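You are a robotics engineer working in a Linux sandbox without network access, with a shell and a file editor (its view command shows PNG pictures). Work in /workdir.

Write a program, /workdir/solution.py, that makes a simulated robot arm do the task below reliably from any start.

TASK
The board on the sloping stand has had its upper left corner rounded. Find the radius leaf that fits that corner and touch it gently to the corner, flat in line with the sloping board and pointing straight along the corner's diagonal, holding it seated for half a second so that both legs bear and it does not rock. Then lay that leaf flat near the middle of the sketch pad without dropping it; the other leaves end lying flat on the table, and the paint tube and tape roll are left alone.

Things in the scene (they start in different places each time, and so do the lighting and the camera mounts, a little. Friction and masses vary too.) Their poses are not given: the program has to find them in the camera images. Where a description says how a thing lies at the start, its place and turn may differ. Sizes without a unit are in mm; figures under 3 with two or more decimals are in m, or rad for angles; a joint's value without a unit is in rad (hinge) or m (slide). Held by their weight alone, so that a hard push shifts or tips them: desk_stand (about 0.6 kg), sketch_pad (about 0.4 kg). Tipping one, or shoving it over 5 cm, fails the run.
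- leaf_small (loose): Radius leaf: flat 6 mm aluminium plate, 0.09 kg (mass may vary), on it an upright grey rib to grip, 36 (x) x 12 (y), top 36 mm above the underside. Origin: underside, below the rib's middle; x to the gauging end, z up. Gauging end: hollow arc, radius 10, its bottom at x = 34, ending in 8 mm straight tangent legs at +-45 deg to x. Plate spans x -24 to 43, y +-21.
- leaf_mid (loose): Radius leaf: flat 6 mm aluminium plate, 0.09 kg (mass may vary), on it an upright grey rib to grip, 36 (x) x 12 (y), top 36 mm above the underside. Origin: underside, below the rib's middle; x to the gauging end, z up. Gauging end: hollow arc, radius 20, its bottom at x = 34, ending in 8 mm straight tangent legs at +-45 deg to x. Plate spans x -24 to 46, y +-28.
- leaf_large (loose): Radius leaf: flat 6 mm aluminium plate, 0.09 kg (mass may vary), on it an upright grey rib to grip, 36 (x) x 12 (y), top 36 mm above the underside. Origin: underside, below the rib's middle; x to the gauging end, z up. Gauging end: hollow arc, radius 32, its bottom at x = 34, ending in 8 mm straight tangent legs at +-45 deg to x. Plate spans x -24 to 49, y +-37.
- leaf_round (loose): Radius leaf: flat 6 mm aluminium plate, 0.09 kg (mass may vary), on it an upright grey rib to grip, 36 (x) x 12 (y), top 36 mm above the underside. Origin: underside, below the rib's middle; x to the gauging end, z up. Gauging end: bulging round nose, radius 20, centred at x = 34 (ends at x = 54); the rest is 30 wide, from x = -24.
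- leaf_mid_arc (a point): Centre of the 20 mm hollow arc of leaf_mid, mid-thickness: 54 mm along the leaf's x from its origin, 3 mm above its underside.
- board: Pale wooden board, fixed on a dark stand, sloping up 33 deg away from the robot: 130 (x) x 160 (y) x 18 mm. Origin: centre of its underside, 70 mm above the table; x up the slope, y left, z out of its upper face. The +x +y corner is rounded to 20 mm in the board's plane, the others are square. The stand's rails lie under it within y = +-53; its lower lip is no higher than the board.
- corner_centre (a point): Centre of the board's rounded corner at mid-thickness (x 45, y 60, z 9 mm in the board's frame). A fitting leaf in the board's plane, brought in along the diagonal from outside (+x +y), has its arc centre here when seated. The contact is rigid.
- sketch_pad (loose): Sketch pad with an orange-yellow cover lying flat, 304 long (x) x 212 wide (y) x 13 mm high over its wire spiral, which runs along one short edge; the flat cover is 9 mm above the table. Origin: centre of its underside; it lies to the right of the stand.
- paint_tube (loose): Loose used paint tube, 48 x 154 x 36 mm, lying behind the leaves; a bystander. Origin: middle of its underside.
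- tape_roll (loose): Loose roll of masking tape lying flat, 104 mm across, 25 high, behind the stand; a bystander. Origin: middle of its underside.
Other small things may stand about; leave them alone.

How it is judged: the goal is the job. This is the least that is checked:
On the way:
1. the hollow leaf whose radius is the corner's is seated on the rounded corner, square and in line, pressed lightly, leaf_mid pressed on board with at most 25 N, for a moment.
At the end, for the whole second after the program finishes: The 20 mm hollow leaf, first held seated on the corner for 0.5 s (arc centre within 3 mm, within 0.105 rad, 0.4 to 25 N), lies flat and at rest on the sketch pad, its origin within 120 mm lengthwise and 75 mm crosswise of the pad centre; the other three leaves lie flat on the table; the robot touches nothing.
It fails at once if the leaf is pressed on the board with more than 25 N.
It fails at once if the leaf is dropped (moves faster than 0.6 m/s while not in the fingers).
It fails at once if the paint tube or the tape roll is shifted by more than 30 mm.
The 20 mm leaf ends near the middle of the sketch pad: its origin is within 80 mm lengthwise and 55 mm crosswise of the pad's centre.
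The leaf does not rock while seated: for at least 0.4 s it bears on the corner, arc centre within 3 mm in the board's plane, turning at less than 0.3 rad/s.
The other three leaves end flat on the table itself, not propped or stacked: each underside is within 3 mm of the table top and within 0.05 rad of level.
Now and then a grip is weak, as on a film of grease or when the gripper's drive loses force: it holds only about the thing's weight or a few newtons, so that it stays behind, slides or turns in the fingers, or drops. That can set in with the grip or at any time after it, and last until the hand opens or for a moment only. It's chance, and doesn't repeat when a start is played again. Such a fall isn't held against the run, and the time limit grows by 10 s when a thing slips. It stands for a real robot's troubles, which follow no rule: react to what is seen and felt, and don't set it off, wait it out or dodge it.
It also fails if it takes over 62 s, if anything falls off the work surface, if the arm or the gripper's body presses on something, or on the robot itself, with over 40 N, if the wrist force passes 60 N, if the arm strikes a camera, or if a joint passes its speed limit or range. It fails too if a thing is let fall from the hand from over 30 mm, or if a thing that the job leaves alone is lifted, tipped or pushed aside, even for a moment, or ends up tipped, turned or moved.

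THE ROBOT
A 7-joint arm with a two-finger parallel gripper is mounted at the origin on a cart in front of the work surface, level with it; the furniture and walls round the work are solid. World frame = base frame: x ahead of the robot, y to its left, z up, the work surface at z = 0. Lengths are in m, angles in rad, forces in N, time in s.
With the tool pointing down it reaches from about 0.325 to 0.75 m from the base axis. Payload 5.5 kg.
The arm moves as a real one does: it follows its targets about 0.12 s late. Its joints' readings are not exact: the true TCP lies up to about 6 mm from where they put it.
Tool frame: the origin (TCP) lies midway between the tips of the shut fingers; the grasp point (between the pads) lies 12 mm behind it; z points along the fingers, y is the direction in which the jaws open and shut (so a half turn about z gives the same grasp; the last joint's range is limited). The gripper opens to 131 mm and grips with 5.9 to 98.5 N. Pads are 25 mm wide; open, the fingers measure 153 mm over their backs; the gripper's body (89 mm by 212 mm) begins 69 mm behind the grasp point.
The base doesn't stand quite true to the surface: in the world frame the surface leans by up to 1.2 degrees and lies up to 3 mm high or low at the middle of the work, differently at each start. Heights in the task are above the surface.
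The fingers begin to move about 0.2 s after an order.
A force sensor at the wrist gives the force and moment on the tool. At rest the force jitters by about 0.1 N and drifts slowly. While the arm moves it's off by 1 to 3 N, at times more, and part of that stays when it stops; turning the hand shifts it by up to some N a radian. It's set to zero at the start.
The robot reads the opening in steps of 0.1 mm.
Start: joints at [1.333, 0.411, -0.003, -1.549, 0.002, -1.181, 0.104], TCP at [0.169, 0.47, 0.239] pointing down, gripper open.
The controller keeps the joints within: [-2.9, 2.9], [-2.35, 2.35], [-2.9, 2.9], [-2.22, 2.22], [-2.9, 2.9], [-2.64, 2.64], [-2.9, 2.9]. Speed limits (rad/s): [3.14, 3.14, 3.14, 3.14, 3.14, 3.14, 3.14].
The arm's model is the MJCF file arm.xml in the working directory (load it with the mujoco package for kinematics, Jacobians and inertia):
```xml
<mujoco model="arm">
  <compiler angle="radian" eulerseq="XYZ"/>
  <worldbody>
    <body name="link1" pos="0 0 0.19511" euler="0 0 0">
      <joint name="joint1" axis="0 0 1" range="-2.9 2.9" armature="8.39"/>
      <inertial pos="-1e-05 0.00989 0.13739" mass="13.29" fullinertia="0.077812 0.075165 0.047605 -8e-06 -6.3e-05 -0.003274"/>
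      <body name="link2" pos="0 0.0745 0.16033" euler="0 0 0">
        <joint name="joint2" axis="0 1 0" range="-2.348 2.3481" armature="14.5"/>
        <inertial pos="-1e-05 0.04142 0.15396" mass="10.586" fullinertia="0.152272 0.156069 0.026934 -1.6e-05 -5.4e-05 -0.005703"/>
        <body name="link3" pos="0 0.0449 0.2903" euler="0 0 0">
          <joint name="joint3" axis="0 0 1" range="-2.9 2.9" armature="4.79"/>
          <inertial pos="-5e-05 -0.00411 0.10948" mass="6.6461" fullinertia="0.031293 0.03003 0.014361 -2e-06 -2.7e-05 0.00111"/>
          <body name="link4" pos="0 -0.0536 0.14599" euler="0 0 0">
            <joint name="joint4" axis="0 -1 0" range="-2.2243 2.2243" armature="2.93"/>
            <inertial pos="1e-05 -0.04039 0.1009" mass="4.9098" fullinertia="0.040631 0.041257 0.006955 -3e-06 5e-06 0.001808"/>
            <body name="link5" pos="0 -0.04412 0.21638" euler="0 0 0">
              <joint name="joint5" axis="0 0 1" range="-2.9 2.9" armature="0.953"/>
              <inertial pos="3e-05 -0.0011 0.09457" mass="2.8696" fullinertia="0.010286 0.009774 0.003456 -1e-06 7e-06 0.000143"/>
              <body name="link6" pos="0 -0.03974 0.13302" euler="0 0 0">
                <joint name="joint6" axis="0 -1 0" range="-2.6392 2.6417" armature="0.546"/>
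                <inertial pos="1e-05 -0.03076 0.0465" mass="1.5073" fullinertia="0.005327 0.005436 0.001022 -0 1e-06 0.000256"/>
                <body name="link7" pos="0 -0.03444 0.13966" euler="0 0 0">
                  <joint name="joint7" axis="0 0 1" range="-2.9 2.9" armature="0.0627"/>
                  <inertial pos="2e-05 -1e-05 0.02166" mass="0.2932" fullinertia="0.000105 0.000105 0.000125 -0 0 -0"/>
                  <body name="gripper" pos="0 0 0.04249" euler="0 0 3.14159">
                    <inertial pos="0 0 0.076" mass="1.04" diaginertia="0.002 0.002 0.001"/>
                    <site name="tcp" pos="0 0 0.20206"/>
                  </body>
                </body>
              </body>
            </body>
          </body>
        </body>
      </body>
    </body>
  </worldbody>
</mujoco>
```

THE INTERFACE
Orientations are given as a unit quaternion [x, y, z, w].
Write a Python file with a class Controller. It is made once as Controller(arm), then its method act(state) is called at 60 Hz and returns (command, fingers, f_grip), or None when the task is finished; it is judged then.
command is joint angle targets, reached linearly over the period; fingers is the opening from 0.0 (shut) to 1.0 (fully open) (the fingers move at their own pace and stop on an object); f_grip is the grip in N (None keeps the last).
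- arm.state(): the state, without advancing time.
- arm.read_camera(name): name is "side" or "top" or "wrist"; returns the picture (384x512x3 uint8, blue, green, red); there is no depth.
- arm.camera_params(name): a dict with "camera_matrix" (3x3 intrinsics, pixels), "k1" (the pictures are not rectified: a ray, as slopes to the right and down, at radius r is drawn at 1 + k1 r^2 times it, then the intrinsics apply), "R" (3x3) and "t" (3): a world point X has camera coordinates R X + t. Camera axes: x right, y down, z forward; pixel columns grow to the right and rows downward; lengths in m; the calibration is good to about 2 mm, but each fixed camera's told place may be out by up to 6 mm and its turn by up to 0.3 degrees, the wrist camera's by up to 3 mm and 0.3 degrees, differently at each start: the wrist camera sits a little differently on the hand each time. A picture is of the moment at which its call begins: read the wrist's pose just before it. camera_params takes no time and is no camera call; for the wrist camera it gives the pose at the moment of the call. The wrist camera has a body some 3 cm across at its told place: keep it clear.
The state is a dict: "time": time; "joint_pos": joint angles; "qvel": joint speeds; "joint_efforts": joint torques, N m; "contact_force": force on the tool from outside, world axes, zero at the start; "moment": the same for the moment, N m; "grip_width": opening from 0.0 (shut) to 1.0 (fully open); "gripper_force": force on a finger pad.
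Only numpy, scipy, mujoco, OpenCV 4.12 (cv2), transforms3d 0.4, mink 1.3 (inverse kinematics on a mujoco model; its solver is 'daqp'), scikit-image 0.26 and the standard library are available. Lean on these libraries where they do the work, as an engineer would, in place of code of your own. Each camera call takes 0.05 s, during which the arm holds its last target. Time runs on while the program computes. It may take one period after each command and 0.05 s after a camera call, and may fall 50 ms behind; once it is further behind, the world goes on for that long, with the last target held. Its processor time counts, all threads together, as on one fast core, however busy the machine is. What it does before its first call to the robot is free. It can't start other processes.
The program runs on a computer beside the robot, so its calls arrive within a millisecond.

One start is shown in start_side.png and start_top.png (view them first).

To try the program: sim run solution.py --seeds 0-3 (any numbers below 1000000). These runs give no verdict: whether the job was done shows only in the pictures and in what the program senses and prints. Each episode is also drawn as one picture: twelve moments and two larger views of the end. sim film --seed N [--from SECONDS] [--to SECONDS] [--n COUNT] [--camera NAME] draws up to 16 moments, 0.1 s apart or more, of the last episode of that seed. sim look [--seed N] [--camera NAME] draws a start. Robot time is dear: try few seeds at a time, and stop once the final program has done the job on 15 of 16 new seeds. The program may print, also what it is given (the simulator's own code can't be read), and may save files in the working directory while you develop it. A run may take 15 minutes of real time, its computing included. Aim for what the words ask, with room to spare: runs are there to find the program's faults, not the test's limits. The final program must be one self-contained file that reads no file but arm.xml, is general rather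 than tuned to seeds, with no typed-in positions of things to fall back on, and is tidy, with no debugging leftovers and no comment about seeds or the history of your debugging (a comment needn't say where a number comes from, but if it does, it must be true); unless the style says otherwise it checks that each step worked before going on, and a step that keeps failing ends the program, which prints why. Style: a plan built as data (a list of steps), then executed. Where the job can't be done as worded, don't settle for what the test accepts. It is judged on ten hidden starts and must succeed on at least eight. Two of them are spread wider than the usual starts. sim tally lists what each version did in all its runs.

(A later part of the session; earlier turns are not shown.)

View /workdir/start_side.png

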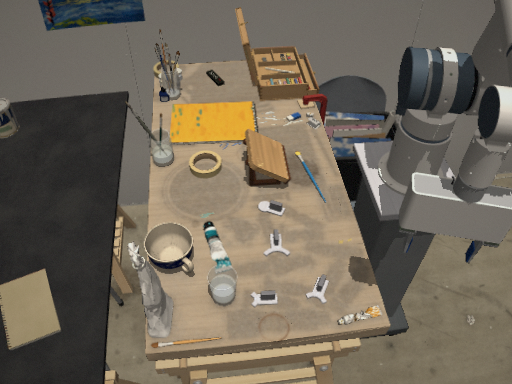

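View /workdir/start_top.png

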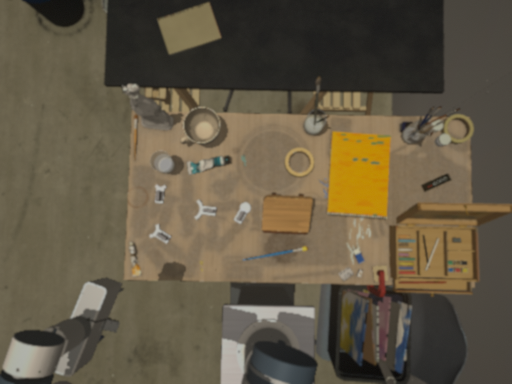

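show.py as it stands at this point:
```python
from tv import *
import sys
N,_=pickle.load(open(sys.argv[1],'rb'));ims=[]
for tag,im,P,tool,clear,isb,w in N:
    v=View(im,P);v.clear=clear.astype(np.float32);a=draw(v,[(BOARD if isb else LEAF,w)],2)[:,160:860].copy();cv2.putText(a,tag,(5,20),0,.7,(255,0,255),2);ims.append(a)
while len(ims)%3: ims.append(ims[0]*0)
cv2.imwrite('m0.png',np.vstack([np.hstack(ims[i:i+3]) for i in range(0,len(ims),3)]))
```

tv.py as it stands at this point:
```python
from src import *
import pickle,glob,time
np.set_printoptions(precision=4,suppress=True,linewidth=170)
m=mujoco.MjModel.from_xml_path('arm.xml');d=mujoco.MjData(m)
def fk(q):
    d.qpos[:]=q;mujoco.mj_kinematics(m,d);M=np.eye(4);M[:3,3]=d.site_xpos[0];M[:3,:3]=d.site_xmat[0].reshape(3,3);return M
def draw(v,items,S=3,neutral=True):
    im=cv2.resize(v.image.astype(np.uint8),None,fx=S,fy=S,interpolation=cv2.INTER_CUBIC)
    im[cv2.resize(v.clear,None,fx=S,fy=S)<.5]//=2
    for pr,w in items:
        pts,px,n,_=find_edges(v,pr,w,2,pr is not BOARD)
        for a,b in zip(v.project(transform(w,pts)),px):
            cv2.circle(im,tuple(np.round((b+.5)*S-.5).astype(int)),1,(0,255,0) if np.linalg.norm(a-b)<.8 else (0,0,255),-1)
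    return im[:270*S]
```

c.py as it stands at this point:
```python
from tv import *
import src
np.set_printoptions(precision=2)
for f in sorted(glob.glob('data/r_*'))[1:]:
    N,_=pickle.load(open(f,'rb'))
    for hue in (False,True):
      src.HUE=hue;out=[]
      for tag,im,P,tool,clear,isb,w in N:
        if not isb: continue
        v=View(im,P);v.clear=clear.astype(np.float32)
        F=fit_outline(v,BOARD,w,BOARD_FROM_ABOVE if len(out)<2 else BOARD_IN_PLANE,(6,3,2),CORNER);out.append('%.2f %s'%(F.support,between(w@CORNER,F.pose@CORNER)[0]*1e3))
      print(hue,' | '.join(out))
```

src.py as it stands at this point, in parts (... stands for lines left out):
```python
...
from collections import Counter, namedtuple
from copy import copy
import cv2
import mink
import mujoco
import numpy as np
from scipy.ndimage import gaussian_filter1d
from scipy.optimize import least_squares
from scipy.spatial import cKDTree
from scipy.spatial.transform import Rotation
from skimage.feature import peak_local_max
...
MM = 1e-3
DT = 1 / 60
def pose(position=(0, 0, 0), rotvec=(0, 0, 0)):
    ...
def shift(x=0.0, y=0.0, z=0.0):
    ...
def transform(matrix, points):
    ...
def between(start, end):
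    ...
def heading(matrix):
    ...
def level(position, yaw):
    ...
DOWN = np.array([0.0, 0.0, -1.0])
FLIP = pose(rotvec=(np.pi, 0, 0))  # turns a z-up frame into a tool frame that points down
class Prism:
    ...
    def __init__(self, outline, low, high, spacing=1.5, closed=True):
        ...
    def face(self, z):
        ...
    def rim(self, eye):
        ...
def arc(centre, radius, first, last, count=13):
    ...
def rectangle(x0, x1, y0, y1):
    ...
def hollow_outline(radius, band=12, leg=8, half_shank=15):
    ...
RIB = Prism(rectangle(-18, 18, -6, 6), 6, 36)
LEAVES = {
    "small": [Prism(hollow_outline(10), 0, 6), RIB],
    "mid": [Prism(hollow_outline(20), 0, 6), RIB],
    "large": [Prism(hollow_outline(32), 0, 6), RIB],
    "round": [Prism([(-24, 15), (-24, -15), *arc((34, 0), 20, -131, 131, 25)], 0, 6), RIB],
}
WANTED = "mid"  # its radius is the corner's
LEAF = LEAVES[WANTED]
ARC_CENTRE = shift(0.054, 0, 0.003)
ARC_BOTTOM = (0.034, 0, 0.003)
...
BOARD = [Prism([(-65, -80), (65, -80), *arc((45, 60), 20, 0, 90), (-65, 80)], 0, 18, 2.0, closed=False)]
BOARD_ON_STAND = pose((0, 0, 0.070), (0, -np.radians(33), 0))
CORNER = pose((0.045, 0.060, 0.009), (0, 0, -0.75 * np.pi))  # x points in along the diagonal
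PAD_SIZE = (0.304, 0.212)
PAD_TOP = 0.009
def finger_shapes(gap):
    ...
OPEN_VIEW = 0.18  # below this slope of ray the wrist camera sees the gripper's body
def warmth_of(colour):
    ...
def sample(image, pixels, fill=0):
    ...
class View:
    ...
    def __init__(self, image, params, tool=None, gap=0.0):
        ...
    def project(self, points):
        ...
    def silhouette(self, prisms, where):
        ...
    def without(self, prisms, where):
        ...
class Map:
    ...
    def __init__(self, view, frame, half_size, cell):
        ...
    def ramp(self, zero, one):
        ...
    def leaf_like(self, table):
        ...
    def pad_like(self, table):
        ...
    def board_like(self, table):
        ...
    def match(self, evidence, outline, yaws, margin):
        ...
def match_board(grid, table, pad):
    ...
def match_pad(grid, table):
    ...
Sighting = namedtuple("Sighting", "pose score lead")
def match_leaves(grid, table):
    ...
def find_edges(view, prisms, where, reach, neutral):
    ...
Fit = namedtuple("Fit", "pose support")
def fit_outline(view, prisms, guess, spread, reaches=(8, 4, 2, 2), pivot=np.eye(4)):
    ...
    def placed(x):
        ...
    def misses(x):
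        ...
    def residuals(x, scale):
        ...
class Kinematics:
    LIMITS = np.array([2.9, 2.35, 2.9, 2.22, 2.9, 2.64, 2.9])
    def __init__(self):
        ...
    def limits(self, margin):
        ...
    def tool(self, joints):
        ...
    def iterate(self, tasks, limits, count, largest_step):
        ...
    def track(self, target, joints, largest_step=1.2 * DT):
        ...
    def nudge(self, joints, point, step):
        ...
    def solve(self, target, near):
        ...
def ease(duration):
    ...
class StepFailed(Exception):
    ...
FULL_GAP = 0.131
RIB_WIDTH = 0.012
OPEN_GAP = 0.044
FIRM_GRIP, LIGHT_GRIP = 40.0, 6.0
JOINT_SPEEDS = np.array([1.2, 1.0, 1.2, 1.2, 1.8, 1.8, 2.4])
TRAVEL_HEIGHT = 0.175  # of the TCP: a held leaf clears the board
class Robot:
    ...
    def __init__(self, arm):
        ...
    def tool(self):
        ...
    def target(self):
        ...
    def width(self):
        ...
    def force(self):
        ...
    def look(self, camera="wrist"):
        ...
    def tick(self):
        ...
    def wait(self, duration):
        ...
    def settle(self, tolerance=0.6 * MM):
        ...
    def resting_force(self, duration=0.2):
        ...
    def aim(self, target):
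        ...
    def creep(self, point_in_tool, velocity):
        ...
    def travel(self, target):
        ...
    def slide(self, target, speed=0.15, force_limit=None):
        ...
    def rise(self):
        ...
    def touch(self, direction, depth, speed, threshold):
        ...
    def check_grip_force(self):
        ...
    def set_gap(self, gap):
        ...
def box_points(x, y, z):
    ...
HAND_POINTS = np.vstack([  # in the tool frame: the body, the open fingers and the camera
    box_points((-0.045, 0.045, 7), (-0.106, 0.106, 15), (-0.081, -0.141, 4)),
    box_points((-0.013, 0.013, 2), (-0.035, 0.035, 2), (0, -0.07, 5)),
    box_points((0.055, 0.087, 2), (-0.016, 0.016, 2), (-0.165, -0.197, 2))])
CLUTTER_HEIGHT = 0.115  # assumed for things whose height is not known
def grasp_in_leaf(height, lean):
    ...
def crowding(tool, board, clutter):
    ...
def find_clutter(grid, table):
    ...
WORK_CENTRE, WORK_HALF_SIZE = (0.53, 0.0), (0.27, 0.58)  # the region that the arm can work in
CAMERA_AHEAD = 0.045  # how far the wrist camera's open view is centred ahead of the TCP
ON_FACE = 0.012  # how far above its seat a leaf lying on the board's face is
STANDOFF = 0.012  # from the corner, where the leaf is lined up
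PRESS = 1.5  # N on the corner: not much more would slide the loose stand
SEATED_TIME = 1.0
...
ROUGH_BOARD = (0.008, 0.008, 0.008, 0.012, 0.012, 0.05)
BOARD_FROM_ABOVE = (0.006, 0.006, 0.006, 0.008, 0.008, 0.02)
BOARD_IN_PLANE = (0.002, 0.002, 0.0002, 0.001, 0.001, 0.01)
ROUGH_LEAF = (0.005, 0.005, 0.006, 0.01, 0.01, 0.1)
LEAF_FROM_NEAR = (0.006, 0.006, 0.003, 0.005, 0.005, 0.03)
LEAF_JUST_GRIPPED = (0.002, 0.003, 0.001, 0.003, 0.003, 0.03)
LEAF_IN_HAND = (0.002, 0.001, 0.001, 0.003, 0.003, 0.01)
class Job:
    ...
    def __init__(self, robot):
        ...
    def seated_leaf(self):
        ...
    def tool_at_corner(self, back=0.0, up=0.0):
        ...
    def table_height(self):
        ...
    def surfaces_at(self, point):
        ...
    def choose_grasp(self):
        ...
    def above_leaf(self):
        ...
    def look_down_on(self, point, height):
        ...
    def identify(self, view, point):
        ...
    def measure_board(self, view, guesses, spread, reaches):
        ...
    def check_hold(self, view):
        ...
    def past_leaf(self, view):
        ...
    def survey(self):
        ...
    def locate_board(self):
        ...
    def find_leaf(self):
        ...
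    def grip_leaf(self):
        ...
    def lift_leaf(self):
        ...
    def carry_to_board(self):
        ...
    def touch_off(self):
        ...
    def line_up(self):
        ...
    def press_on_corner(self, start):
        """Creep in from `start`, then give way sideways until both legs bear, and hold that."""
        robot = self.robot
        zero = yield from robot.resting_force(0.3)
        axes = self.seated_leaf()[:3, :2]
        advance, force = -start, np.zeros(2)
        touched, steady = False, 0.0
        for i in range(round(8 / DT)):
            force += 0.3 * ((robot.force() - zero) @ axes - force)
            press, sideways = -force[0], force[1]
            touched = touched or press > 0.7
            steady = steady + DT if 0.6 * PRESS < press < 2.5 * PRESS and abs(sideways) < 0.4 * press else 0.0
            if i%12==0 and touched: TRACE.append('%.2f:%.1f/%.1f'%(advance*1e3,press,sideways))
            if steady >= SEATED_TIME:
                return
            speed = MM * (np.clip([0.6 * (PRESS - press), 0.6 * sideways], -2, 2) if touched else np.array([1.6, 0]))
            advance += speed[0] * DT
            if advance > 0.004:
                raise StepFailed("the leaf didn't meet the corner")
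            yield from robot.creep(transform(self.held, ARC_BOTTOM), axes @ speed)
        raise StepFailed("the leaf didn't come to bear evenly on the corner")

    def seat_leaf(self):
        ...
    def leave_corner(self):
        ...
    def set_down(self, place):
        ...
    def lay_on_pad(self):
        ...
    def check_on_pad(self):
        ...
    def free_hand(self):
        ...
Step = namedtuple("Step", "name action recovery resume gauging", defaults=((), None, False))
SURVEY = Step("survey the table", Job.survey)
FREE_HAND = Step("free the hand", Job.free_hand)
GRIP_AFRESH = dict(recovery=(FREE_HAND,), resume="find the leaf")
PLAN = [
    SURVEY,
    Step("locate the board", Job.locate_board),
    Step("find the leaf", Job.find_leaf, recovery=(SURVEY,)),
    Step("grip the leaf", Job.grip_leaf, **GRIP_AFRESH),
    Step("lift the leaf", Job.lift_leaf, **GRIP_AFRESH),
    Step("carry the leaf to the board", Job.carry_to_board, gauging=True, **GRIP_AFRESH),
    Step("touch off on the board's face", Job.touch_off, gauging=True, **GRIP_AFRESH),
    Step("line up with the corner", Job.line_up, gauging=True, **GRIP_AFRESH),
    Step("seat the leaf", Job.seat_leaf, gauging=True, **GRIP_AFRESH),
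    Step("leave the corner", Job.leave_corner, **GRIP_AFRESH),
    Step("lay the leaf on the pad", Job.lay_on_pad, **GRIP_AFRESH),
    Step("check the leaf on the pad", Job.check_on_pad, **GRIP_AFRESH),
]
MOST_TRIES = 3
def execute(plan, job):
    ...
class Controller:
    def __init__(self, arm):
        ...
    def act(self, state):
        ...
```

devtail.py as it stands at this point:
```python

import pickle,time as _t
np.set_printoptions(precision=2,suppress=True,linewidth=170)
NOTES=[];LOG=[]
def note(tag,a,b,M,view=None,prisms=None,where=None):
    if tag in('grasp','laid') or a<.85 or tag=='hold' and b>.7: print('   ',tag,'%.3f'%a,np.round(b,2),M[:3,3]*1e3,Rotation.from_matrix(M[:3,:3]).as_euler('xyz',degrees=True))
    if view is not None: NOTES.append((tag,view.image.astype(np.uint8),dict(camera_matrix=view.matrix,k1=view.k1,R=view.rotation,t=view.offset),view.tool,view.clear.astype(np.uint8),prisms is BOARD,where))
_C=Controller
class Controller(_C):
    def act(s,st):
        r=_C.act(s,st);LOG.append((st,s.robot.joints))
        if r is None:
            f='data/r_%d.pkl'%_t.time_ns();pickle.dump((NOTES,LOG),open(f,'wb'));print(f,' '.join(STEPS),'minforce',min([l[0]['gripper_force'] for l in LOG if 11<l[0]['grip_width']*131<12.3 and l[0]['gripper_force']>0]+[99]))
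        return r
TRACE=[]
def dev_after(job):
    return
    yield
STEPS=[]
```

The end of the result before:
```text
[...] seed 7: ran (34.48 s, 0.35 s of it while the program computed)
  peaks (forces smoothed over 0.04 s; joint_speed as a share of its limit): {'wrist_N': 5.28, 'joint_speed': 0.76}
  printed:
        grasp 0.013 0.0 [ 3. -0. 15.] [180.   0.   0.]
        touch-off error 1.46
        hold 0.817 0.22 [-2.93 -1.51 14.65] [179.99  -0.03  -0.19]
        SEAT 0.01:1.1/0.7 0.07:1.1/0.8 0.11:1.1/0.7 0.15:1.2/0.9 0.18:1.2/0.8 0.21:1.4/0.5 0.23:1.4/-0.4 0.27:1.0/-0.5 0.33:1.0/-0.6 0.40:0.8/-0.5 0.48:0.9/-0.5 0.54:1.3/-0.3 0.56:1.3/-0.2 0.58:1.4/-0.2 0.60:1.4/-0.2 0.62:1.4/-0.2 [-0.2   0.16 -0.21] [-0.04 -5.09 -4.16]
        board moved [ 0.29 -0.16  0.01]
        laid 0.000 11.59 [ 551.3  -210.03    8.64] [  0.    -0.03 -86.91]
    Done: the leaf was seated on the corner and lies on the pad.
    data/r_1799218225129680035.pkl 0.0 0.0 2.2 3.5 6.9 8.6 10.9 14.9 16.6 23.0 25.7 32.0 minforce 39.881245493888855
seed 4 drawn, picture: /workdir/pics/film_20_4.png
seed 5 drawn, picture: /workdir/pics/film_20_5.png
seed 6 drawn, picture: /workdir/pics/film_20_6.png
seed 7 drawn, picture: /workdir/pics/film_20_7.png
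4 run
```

```bash
cd /workdir; python - <<'E'
s=open('src.py').read()
def rep(a,b):
    global s
    assert s.count(a)==1,(s.count(a),a); s=s.replace(a,b)
rep("            speed = MM * (np.clip([0.6 * (PRESS - press), 0.6 * sideways], -2, 2) if touched else np.array([1.6, 0]))\n","""            uneven = np.sign(sideways) * max(0.0, abs(sideways) - 0.2 * max(press, 0.0))
            speed = MM * np.clip((PRESS - press, uneven) if touched else (1.6, 0), -2, 2)
""")
open('src.py','w').write(s)
E
cat > drop.py <<'E'
_D=Controller
class Controller(_D):
    t0=None
    def act(s,st):
        r=_D.act(s,st)
        if s.t0 is None and len(STEPS)>=WHEN[0]: s.t0=st['time']+WHEN[1]
        if r is not None and s.t0 and s.t0<st['time']<s.t0+.3: return r[0],.02/FULL_GAP,r[2]
        return r
E
(cat src.py devtail.py after.py drop.py; echo "WHEN=(6,1.0)") > dev.py; sim run dev.py --seeds 8;(cat src.py devtail.py after.py drop.py; echo "WHEN=(8,1.2)") > dev.py; sim run dev.py --seeds 9
```

```text
seed 8: stopped at 82.00 s: out of time (82.0 s, 0.52 s of it while the program computed)
  peaks (forces smoothed over 0.04 s; joint_speed as a share of its limit): {'wrist_N': 8.51, 'joint_speed': 0.76}
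  printed:
        board 0.639 0 [570.22  76.42 111.39] [  20.28   27.18 -122.21]
        grasp 0.013 0.0 [ 3. -0. 15.] [180.   0.   0.]
    10.1 s: 'carry the leaf to the board' failed: the leaf has left the fingers
        grasp 0.021 0.0 [ 7.1  -0.   20.72] [180. -20.   0.]
        board 0.792 0 [567.24  77.75 114.19] [  20.25   27.21 -122.39]
    24.4 s: 'touch off on the board's face' failed: the leaf didn't meet the board's face
        laid 0.000 1.85 [418.91 285.02   1.79] [ 0.06 -0.22 98.78]
        grasp 0.013 0.0 [ 3. -0. 15.] [180.   0.   0.]
    41.8 s: 'lift the leaf' failed: the leaf has left the fingers
        grasp 0.013 0.0 [ 3. -0. 15.] [180.   0.   0.]
        board 0.802 0 [562.1   72.4  118.21] [  20.31   26.43 -121.81]
    58.2 s: 'touch off on the board's face' failed: the leaf didn't meet the board's face
        laid 0.000 1.85 [419.02 285.08   2.44] [ 0.05 -0.2  98.47]
        grasp 0.013 0.0 [ 3. -0. 15.] [180.   0.   0.]
        board 0.838 0 [560.13  71.16 120.32] [  19.98   25.98 -121.84]
seed 8 drawn, picture: /workdir/pics/film_21_8.png
1 run
seed 9: stopped at 72.00 s: out of time (72.0 s, 0.56 s of it while the program computed)
  peaks (forces smoothed over 0.04 s; joint_speed as a share of its limit): {'wrist_N': 5.34, 'joint_speed': 0.75}
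  printed:
        grasp 0.026 0.0 [ 9.   -0.   25.61] [180. -30.   0.]
    7.4 s: 'lift the leaf' failed: the leaf has left the fingers
        grasp 0.026 0.0 [ 9.   -0.   25.61] [180. -30.   0.]
        touch-off error 2.32
        hold 0.000 0.15 [-20.38   0.54  17.75] [180.   -30.     0.03]
    29.2 s: 'seat the leaf' failed: the leaf has moved in the fingers
        laid 0.000 -0.4 [453.27 224.16   0.  ] [ 0.08 -0.59  0.22]
        grasp 0.027 1.02 [ 9.   -0.   25.61] [180. -30.   0.]
        touch-off error 2.20
        hold 0.000 0.25 [-20.19   0.54  17.24] [180.   -29.98   0.03]
    59.1 s: 'seat the leaf' failed: the leaf has moved in the fingers
        laid 0.000 -0.4 [453.39 224.55   0.12] [ 0.1  -0.6   0.21]
        grasp 0.030 3.91 [ 9.   -0.   25.61] [180. -30.   0.]
seed 9 drawn, picture: /workdir/pics/film_22_9.png
1 run
```

View /workdir/pics/film_21_8.png

View /workdir/pics/film_22_9.png

```bash
cd /workdir; python - <<'E'
d=open('devtail.py').read()
d=d.replace("        if r is None:","        if STOP and st['time']>STOP: r=None\n        if r is None:")+"STOP=None\n"
open('devtail.py','w').write(d)
E
(cat src.py devtail.py after.py; echo "STOP=21") > dev.py; sim run dev.py --seeds 8-9
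```

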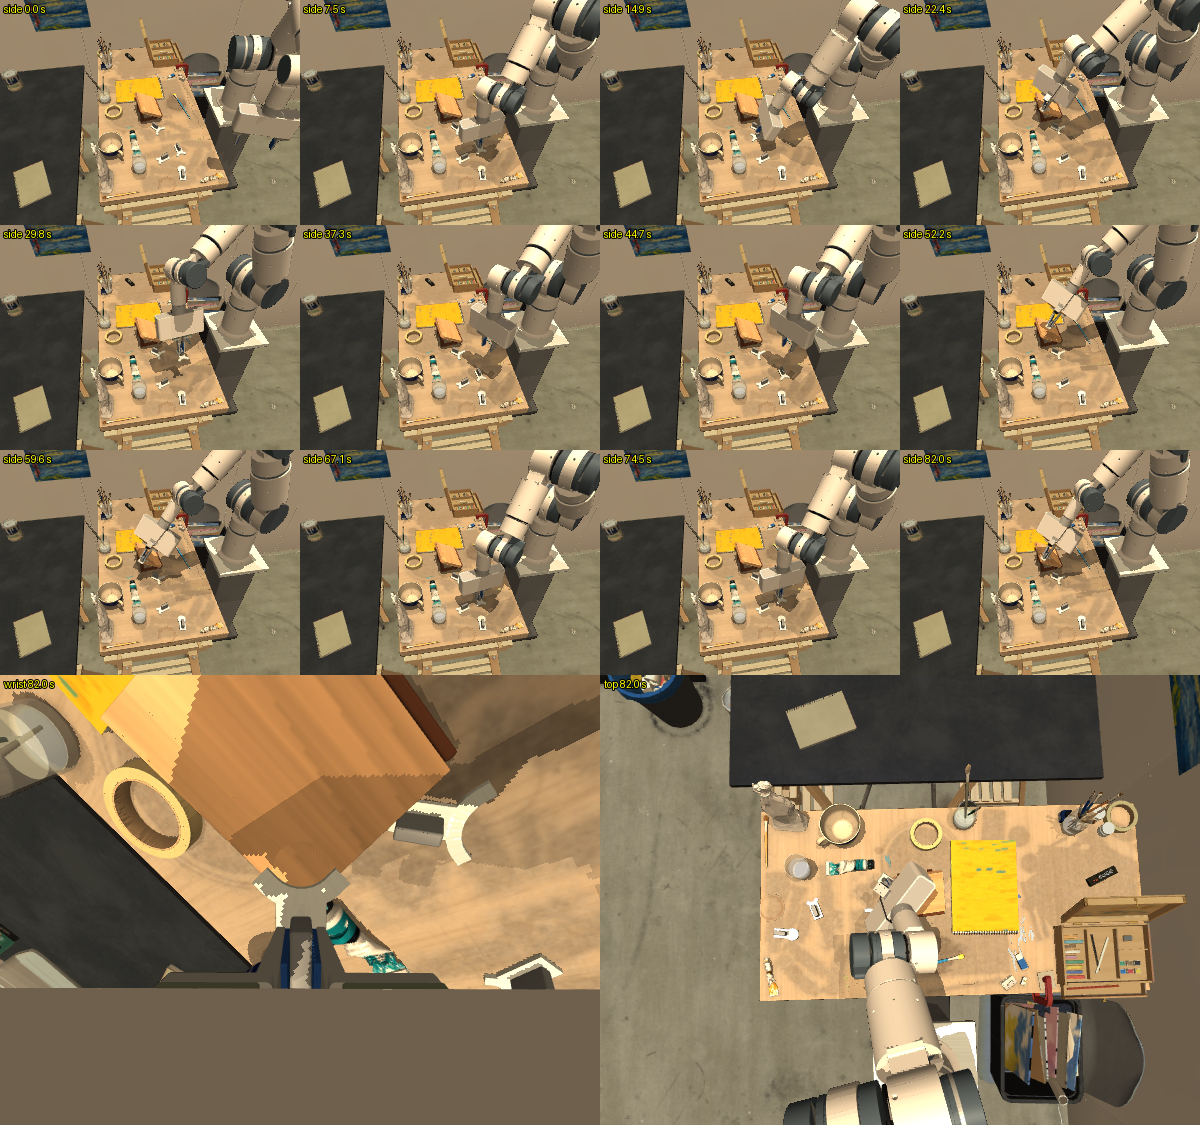

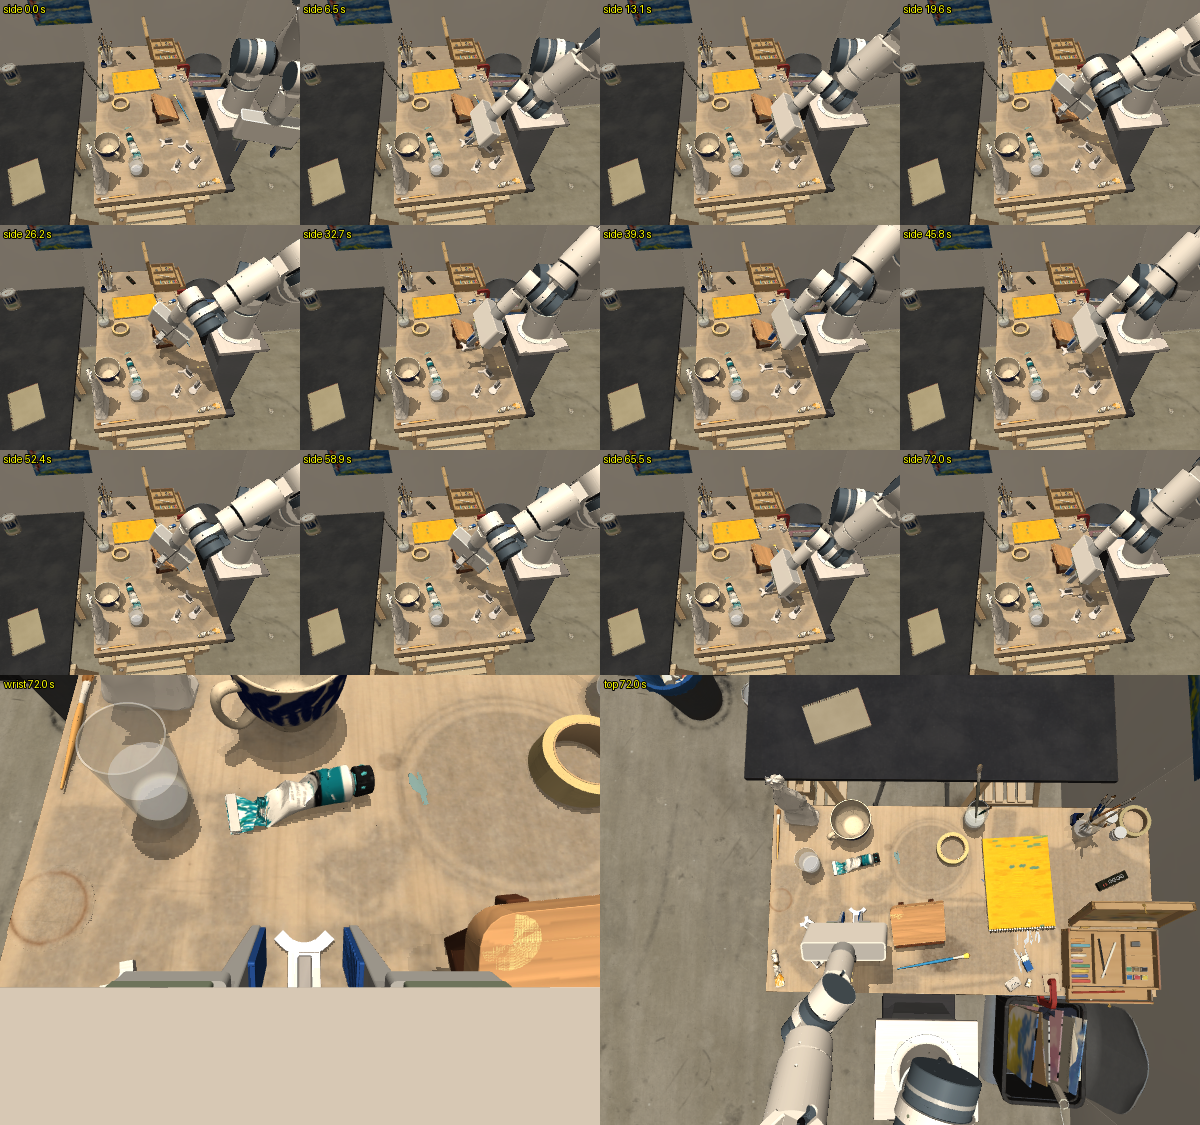

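```text
seed 8: ran (22.32 s)
  peaks (forces smoothed over 0.04 s; joint_speed as a share of its limit): {'wrist_N': 2.67, 'joint_speed': 0.76}
  printed:
        grasp 0.013 0.0 [ 3. -0. 15.] [180.   0.   0.]
        touch-off error 3.86
    data/r_1799218651499358996.pkl 0.0 0.0 2.0 3.3 6.9 8.6 11.7 15.1 16.7 minforce 39.947136640548706
seed 9: ran (22.31 s, 0.23 s of it while the program computed)
  peaks (forces smoothed over 0.04 s; joint_speed as a share of its limit): {'wrist_N': 3.69, 'joint_speed': 0.75}
  printed:
        grasp 0.026 0.0 [ 9.   -0.   25.61] [180. -30.   0.]
        touch-off error 2.00
    data/r_1799218647859948456.pkl 0.0 0.0 2.1 3.0 6.9 8.5 10.2 14.1 15.9 minforce 39.97343122959137
seed 8 drawn, picture: /workdir/pics/film_24_8.png
seed 9 drawn, picture: /workdir/pics/film_24_9.png
2 run
```

```bash
cd /workdir; python show.py data/r_1799218647859948456.pkl; cp m0.png m1.png; python show.py data/r_1799218651499358996.pkl
cat > c.py <<'E'
from tv import *
N,_=pickle.load(open('data/r_1799218651499358996.pkl','rb'));ims=[]
for tag,im,P,tool,clear,isb,w in N:
    if isb:
        f=im.astype(np.float32);c=warmth_of(f);g=(f[...,2]-f[...,1])/(f[...,2]+f[...,1]+4);h=(f[...,1]-f[...,0])/(f[...,0]+f[...,1]+4)
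        ims.append(np.hstack([im]+[cv2.applyColorMap(np.clip(x,0,255).astype(np.uint8),cv2.COLORMAP_TURBO) for x in((c+.1)/.7*255,(g+.05)/.35*255,(h+.05)/.35*255)])[:270])
cv2.imwrite('m2.png',np.vstack(ims))
E
python c.py
```

View /workdir/m2.png

View /workdir/m1.png

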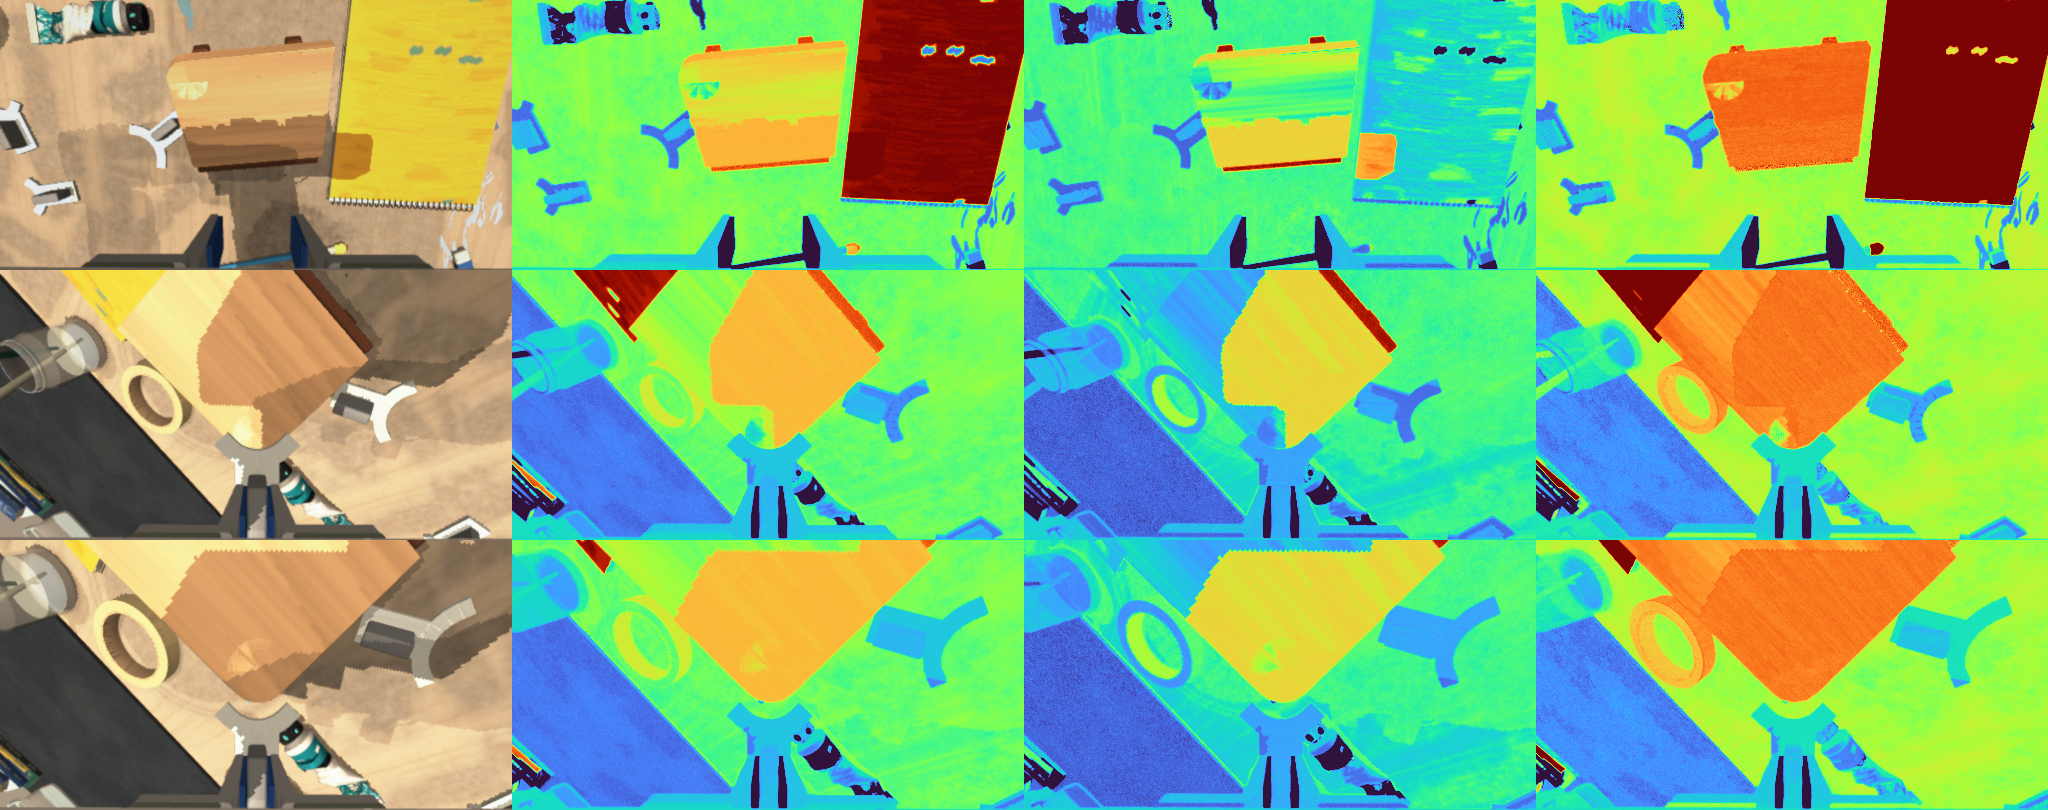

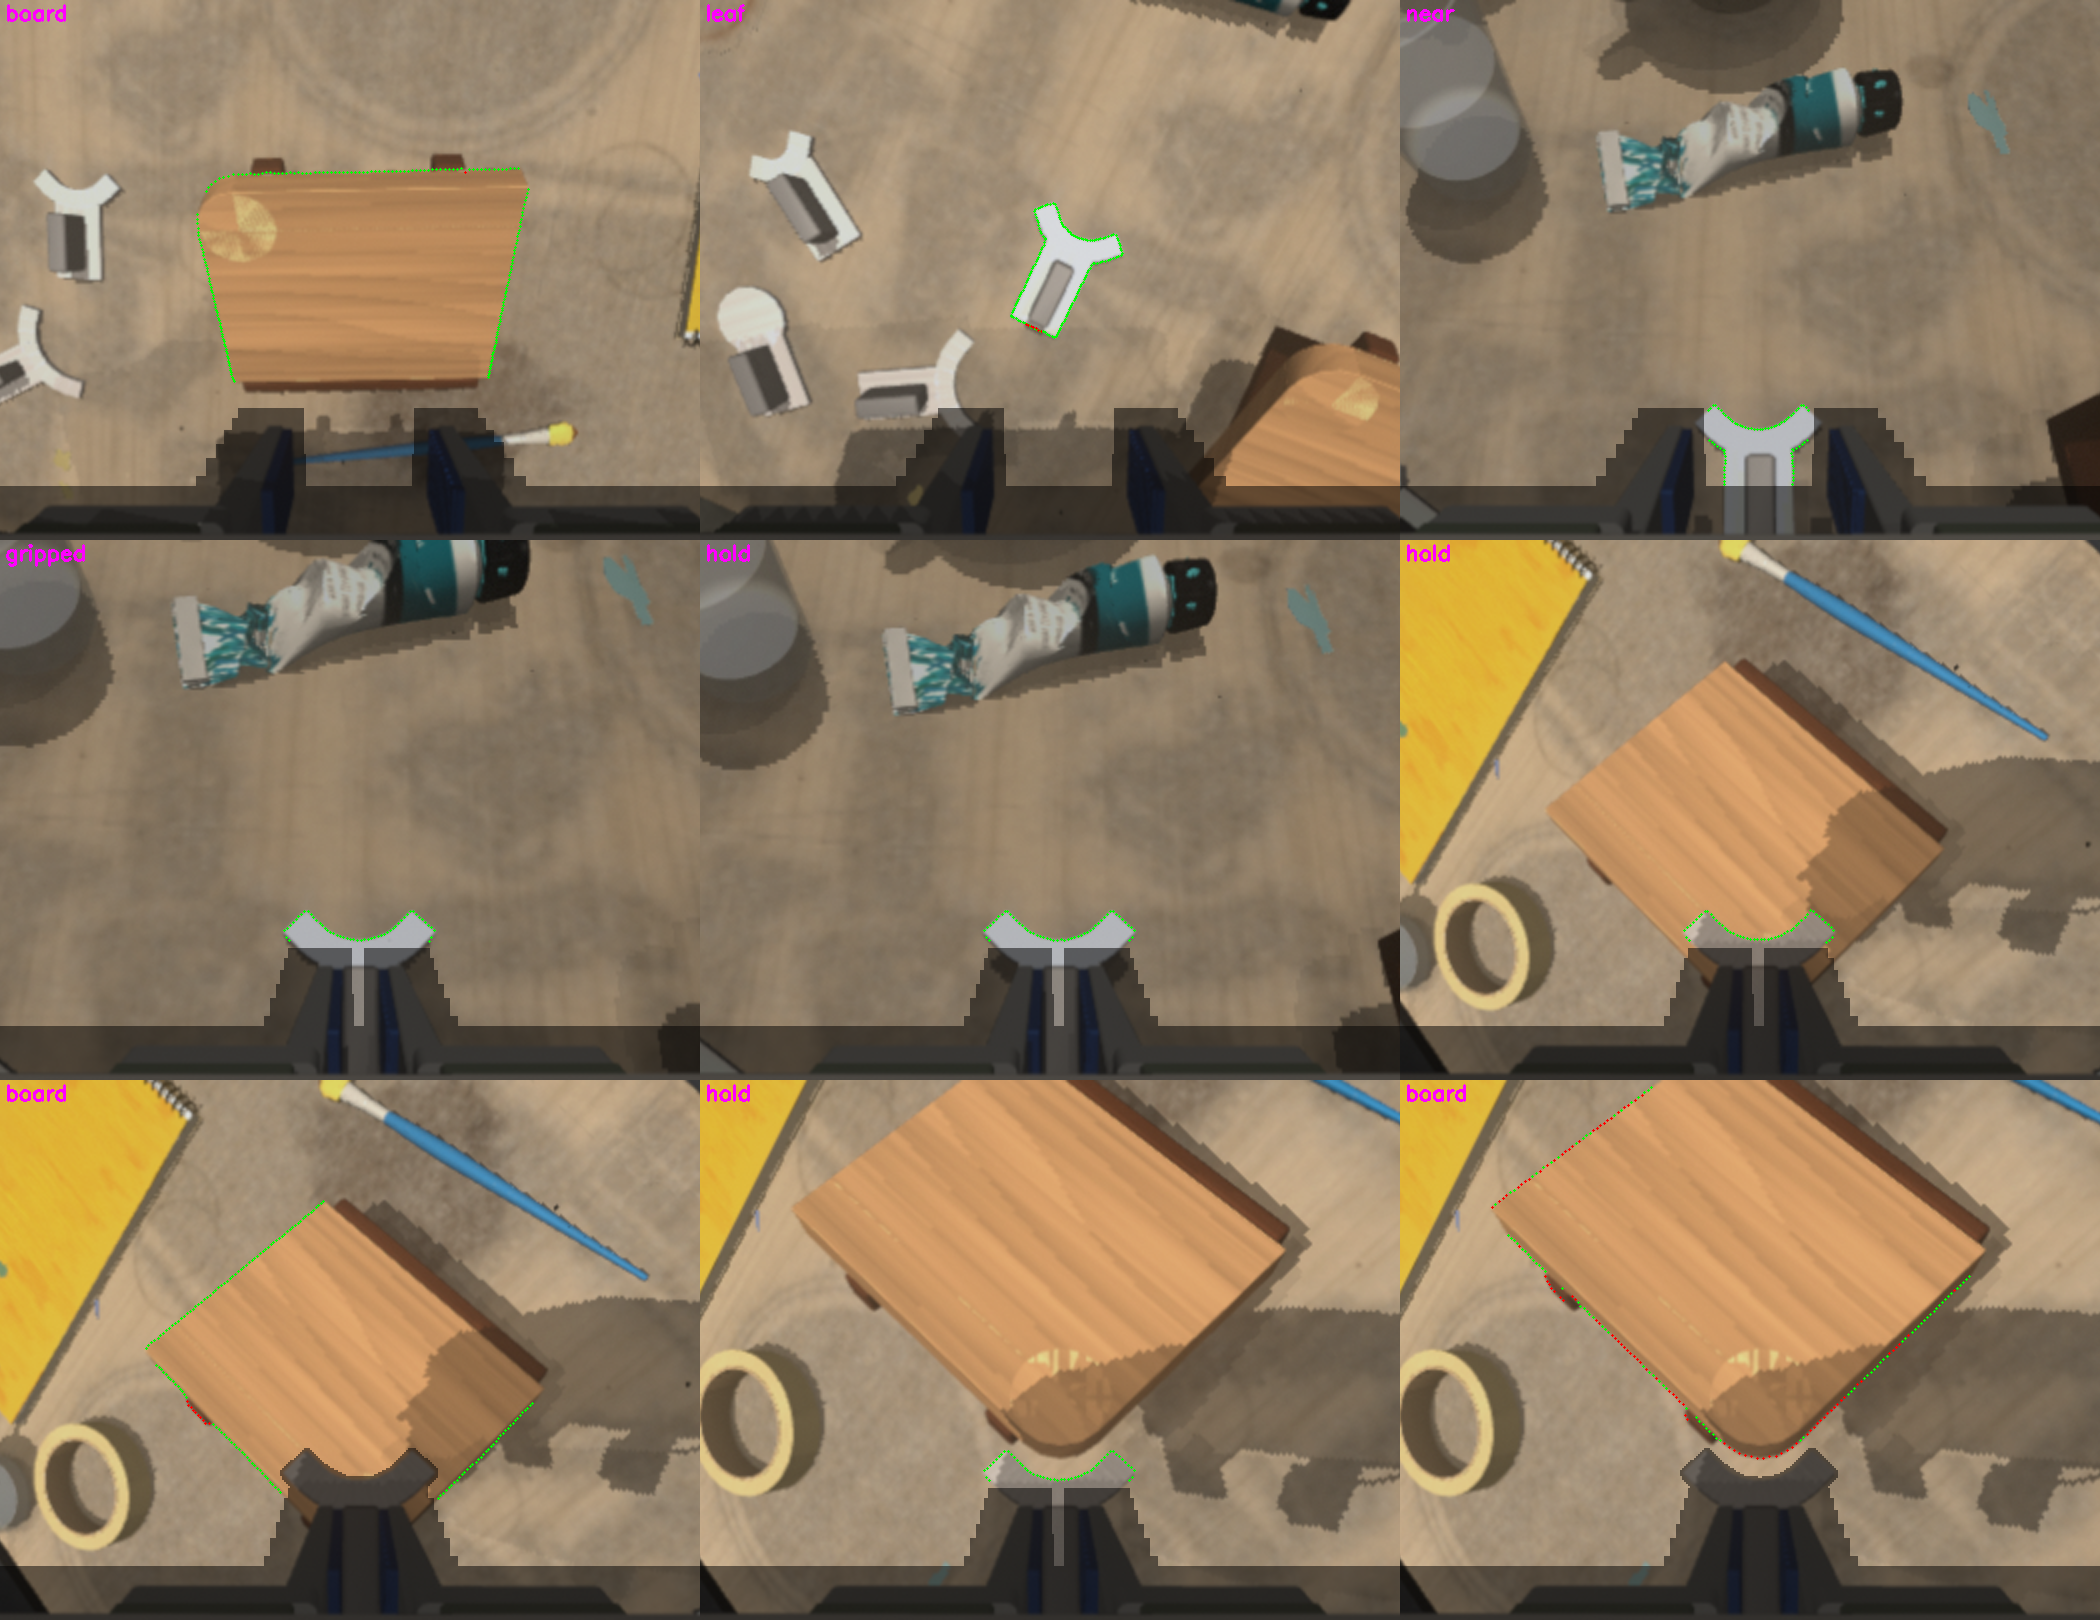

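```bash
cd /workdir; cat > c.py <<'E'
from tv import *
import src,sys
np.set_printoptions(precision=2)
a=float(sys.argv[1])
def wo(c): return a*(c[...,2]-c[...,0])/(c[...,2]+c[...,0]+4)+(1-a)*1.7*(c[...,1]-c[...,0])/(c[...,1]+c[...,0]+4)
src.warmth_of=wo
rng=np.random.default_rng(0);out=[]
for f in sorted(glob.glob('data/r_*'))[8:]:
    N,_=pickle.load(open(f,'rb'));B=[n for n in N if n[5]];row=[]
    for k,(tag,im,P,tool,clear,isb,w) in enumerate(B[:2]):
        v=View(im,P);v.clear=clear.astype(np.float32);ok=[];bad=[0]
        for i in range(12):
            g=pose(rng.normal(0,[.005,.004,.003] if k==0 else .003))@w@pose(rotvec=rng.normal(0,[.008,.008,.025 if k==0 else .008]))
            F=fit_outline(v,BOARD,g,[ROUGH_BOARD,BOARD_FROM_ABOVE][k],[(10,5,3,2),(12,6,3,2)][k],CORNER)
            (ok if np.linalg.norm(between(w@CORNER,F.pose@CORNER)[0])<.003 else bad).append(F.support)
        row.append('%2d s%.2f bad%.2f'%(len(ok),np.mean(ok or [0]),max(bad)))
    L=[]
    for tag,im,P,tool,clear,isb,w in N:
        if not isb:
            v=View(im,P);v.clear=clear.astype(np.float32);L.append(fit_outline(v,LEAF,w,LEAF_IN_HAND).support)
    print(a,' | '.join(row),'leaf min %.2f mean %.2f'%(min(L),np.mean(L)))
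E
for a in 1 .4 0; do python c.py $a > o$a.txt & done; wait; cat o1.txt o.4.txt o0.txt; rm o1.txt o.4.txt o0.txt
```

```text
1.0 12 s0.97 bad0.00 | 12 s1.00 bad0.00 leaf min 0.62 mean 0.93
1.0 11 s0.94 bad0.88 | 12 s0.98 bad0.00 leaf min 0.91 mean 0.98
1.0 11 s0.96 bad0.67 | 12 s0.88 bad0.00 leaf min 0.82 mean 0.97
1.0 12 s0.96 bad0.00 | 12 s1.00 bad0.00 leaf min 0.93 mean 0.99
1.0 12 s0.99 bad0.00 | 12 s0.94 bad0.00 leaf min 0.96 mean 0.99
1.0  5 s0.96 bad0.91 | 12 s0.90 bad0.00 leaf min 0.95 mean 0.98
0.4 12 s0.97 bad0.00 | 12 s1.00 bad0.00 leaf min 0.65 mean 0.94
0.4 11 s0.94 bad0.77 | 12 s0.99 bad0.00 leaf min 0.91 mean 0.98
0.4 11 s0.96 bad0.66 | 12 s0.86 bad0.00 leaf min 0.82 mean 0.97
0.4 12 s0.95 bad0.00 | 12 s1.00 bad0.00 leaf min 0.93 mean 0.99
0.4 12 s0.97 bad0.00 | 12 s0.94 bad0.00 leaf min 0.96 mean 0.99
0.4  5 s0.97 bad0.91 | 12 s0.90 bad0.00 leaf min 0.94 mean 0.98
0.0 12 s0.95 bad0.00 | 12 s1.00 bad0.00 leaf min 0.59 mean 0.92
0.0 12 s0.94 bad0.00 | 12 s0.98 bad0.00 leaf min 0.91 mean 0.98
0.0 11 s0.96 bad0.65 | 12 s0.91 bad0.00 leaf min 0.82 mean 0.97
0.0 12 s0.95 bad0.00 | 12 s1.00 bad0.00 leaf min 0.93 mean 0.99
0.0 12 s0.99 bad0.00 | 12 s0.94 bad0.00 leaf min 0.96 mean 0.99
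0.0  5 s0.96 bad0.91 | 12 s0.90 bad0.00 leaf min 0.91 mean 0.97
```

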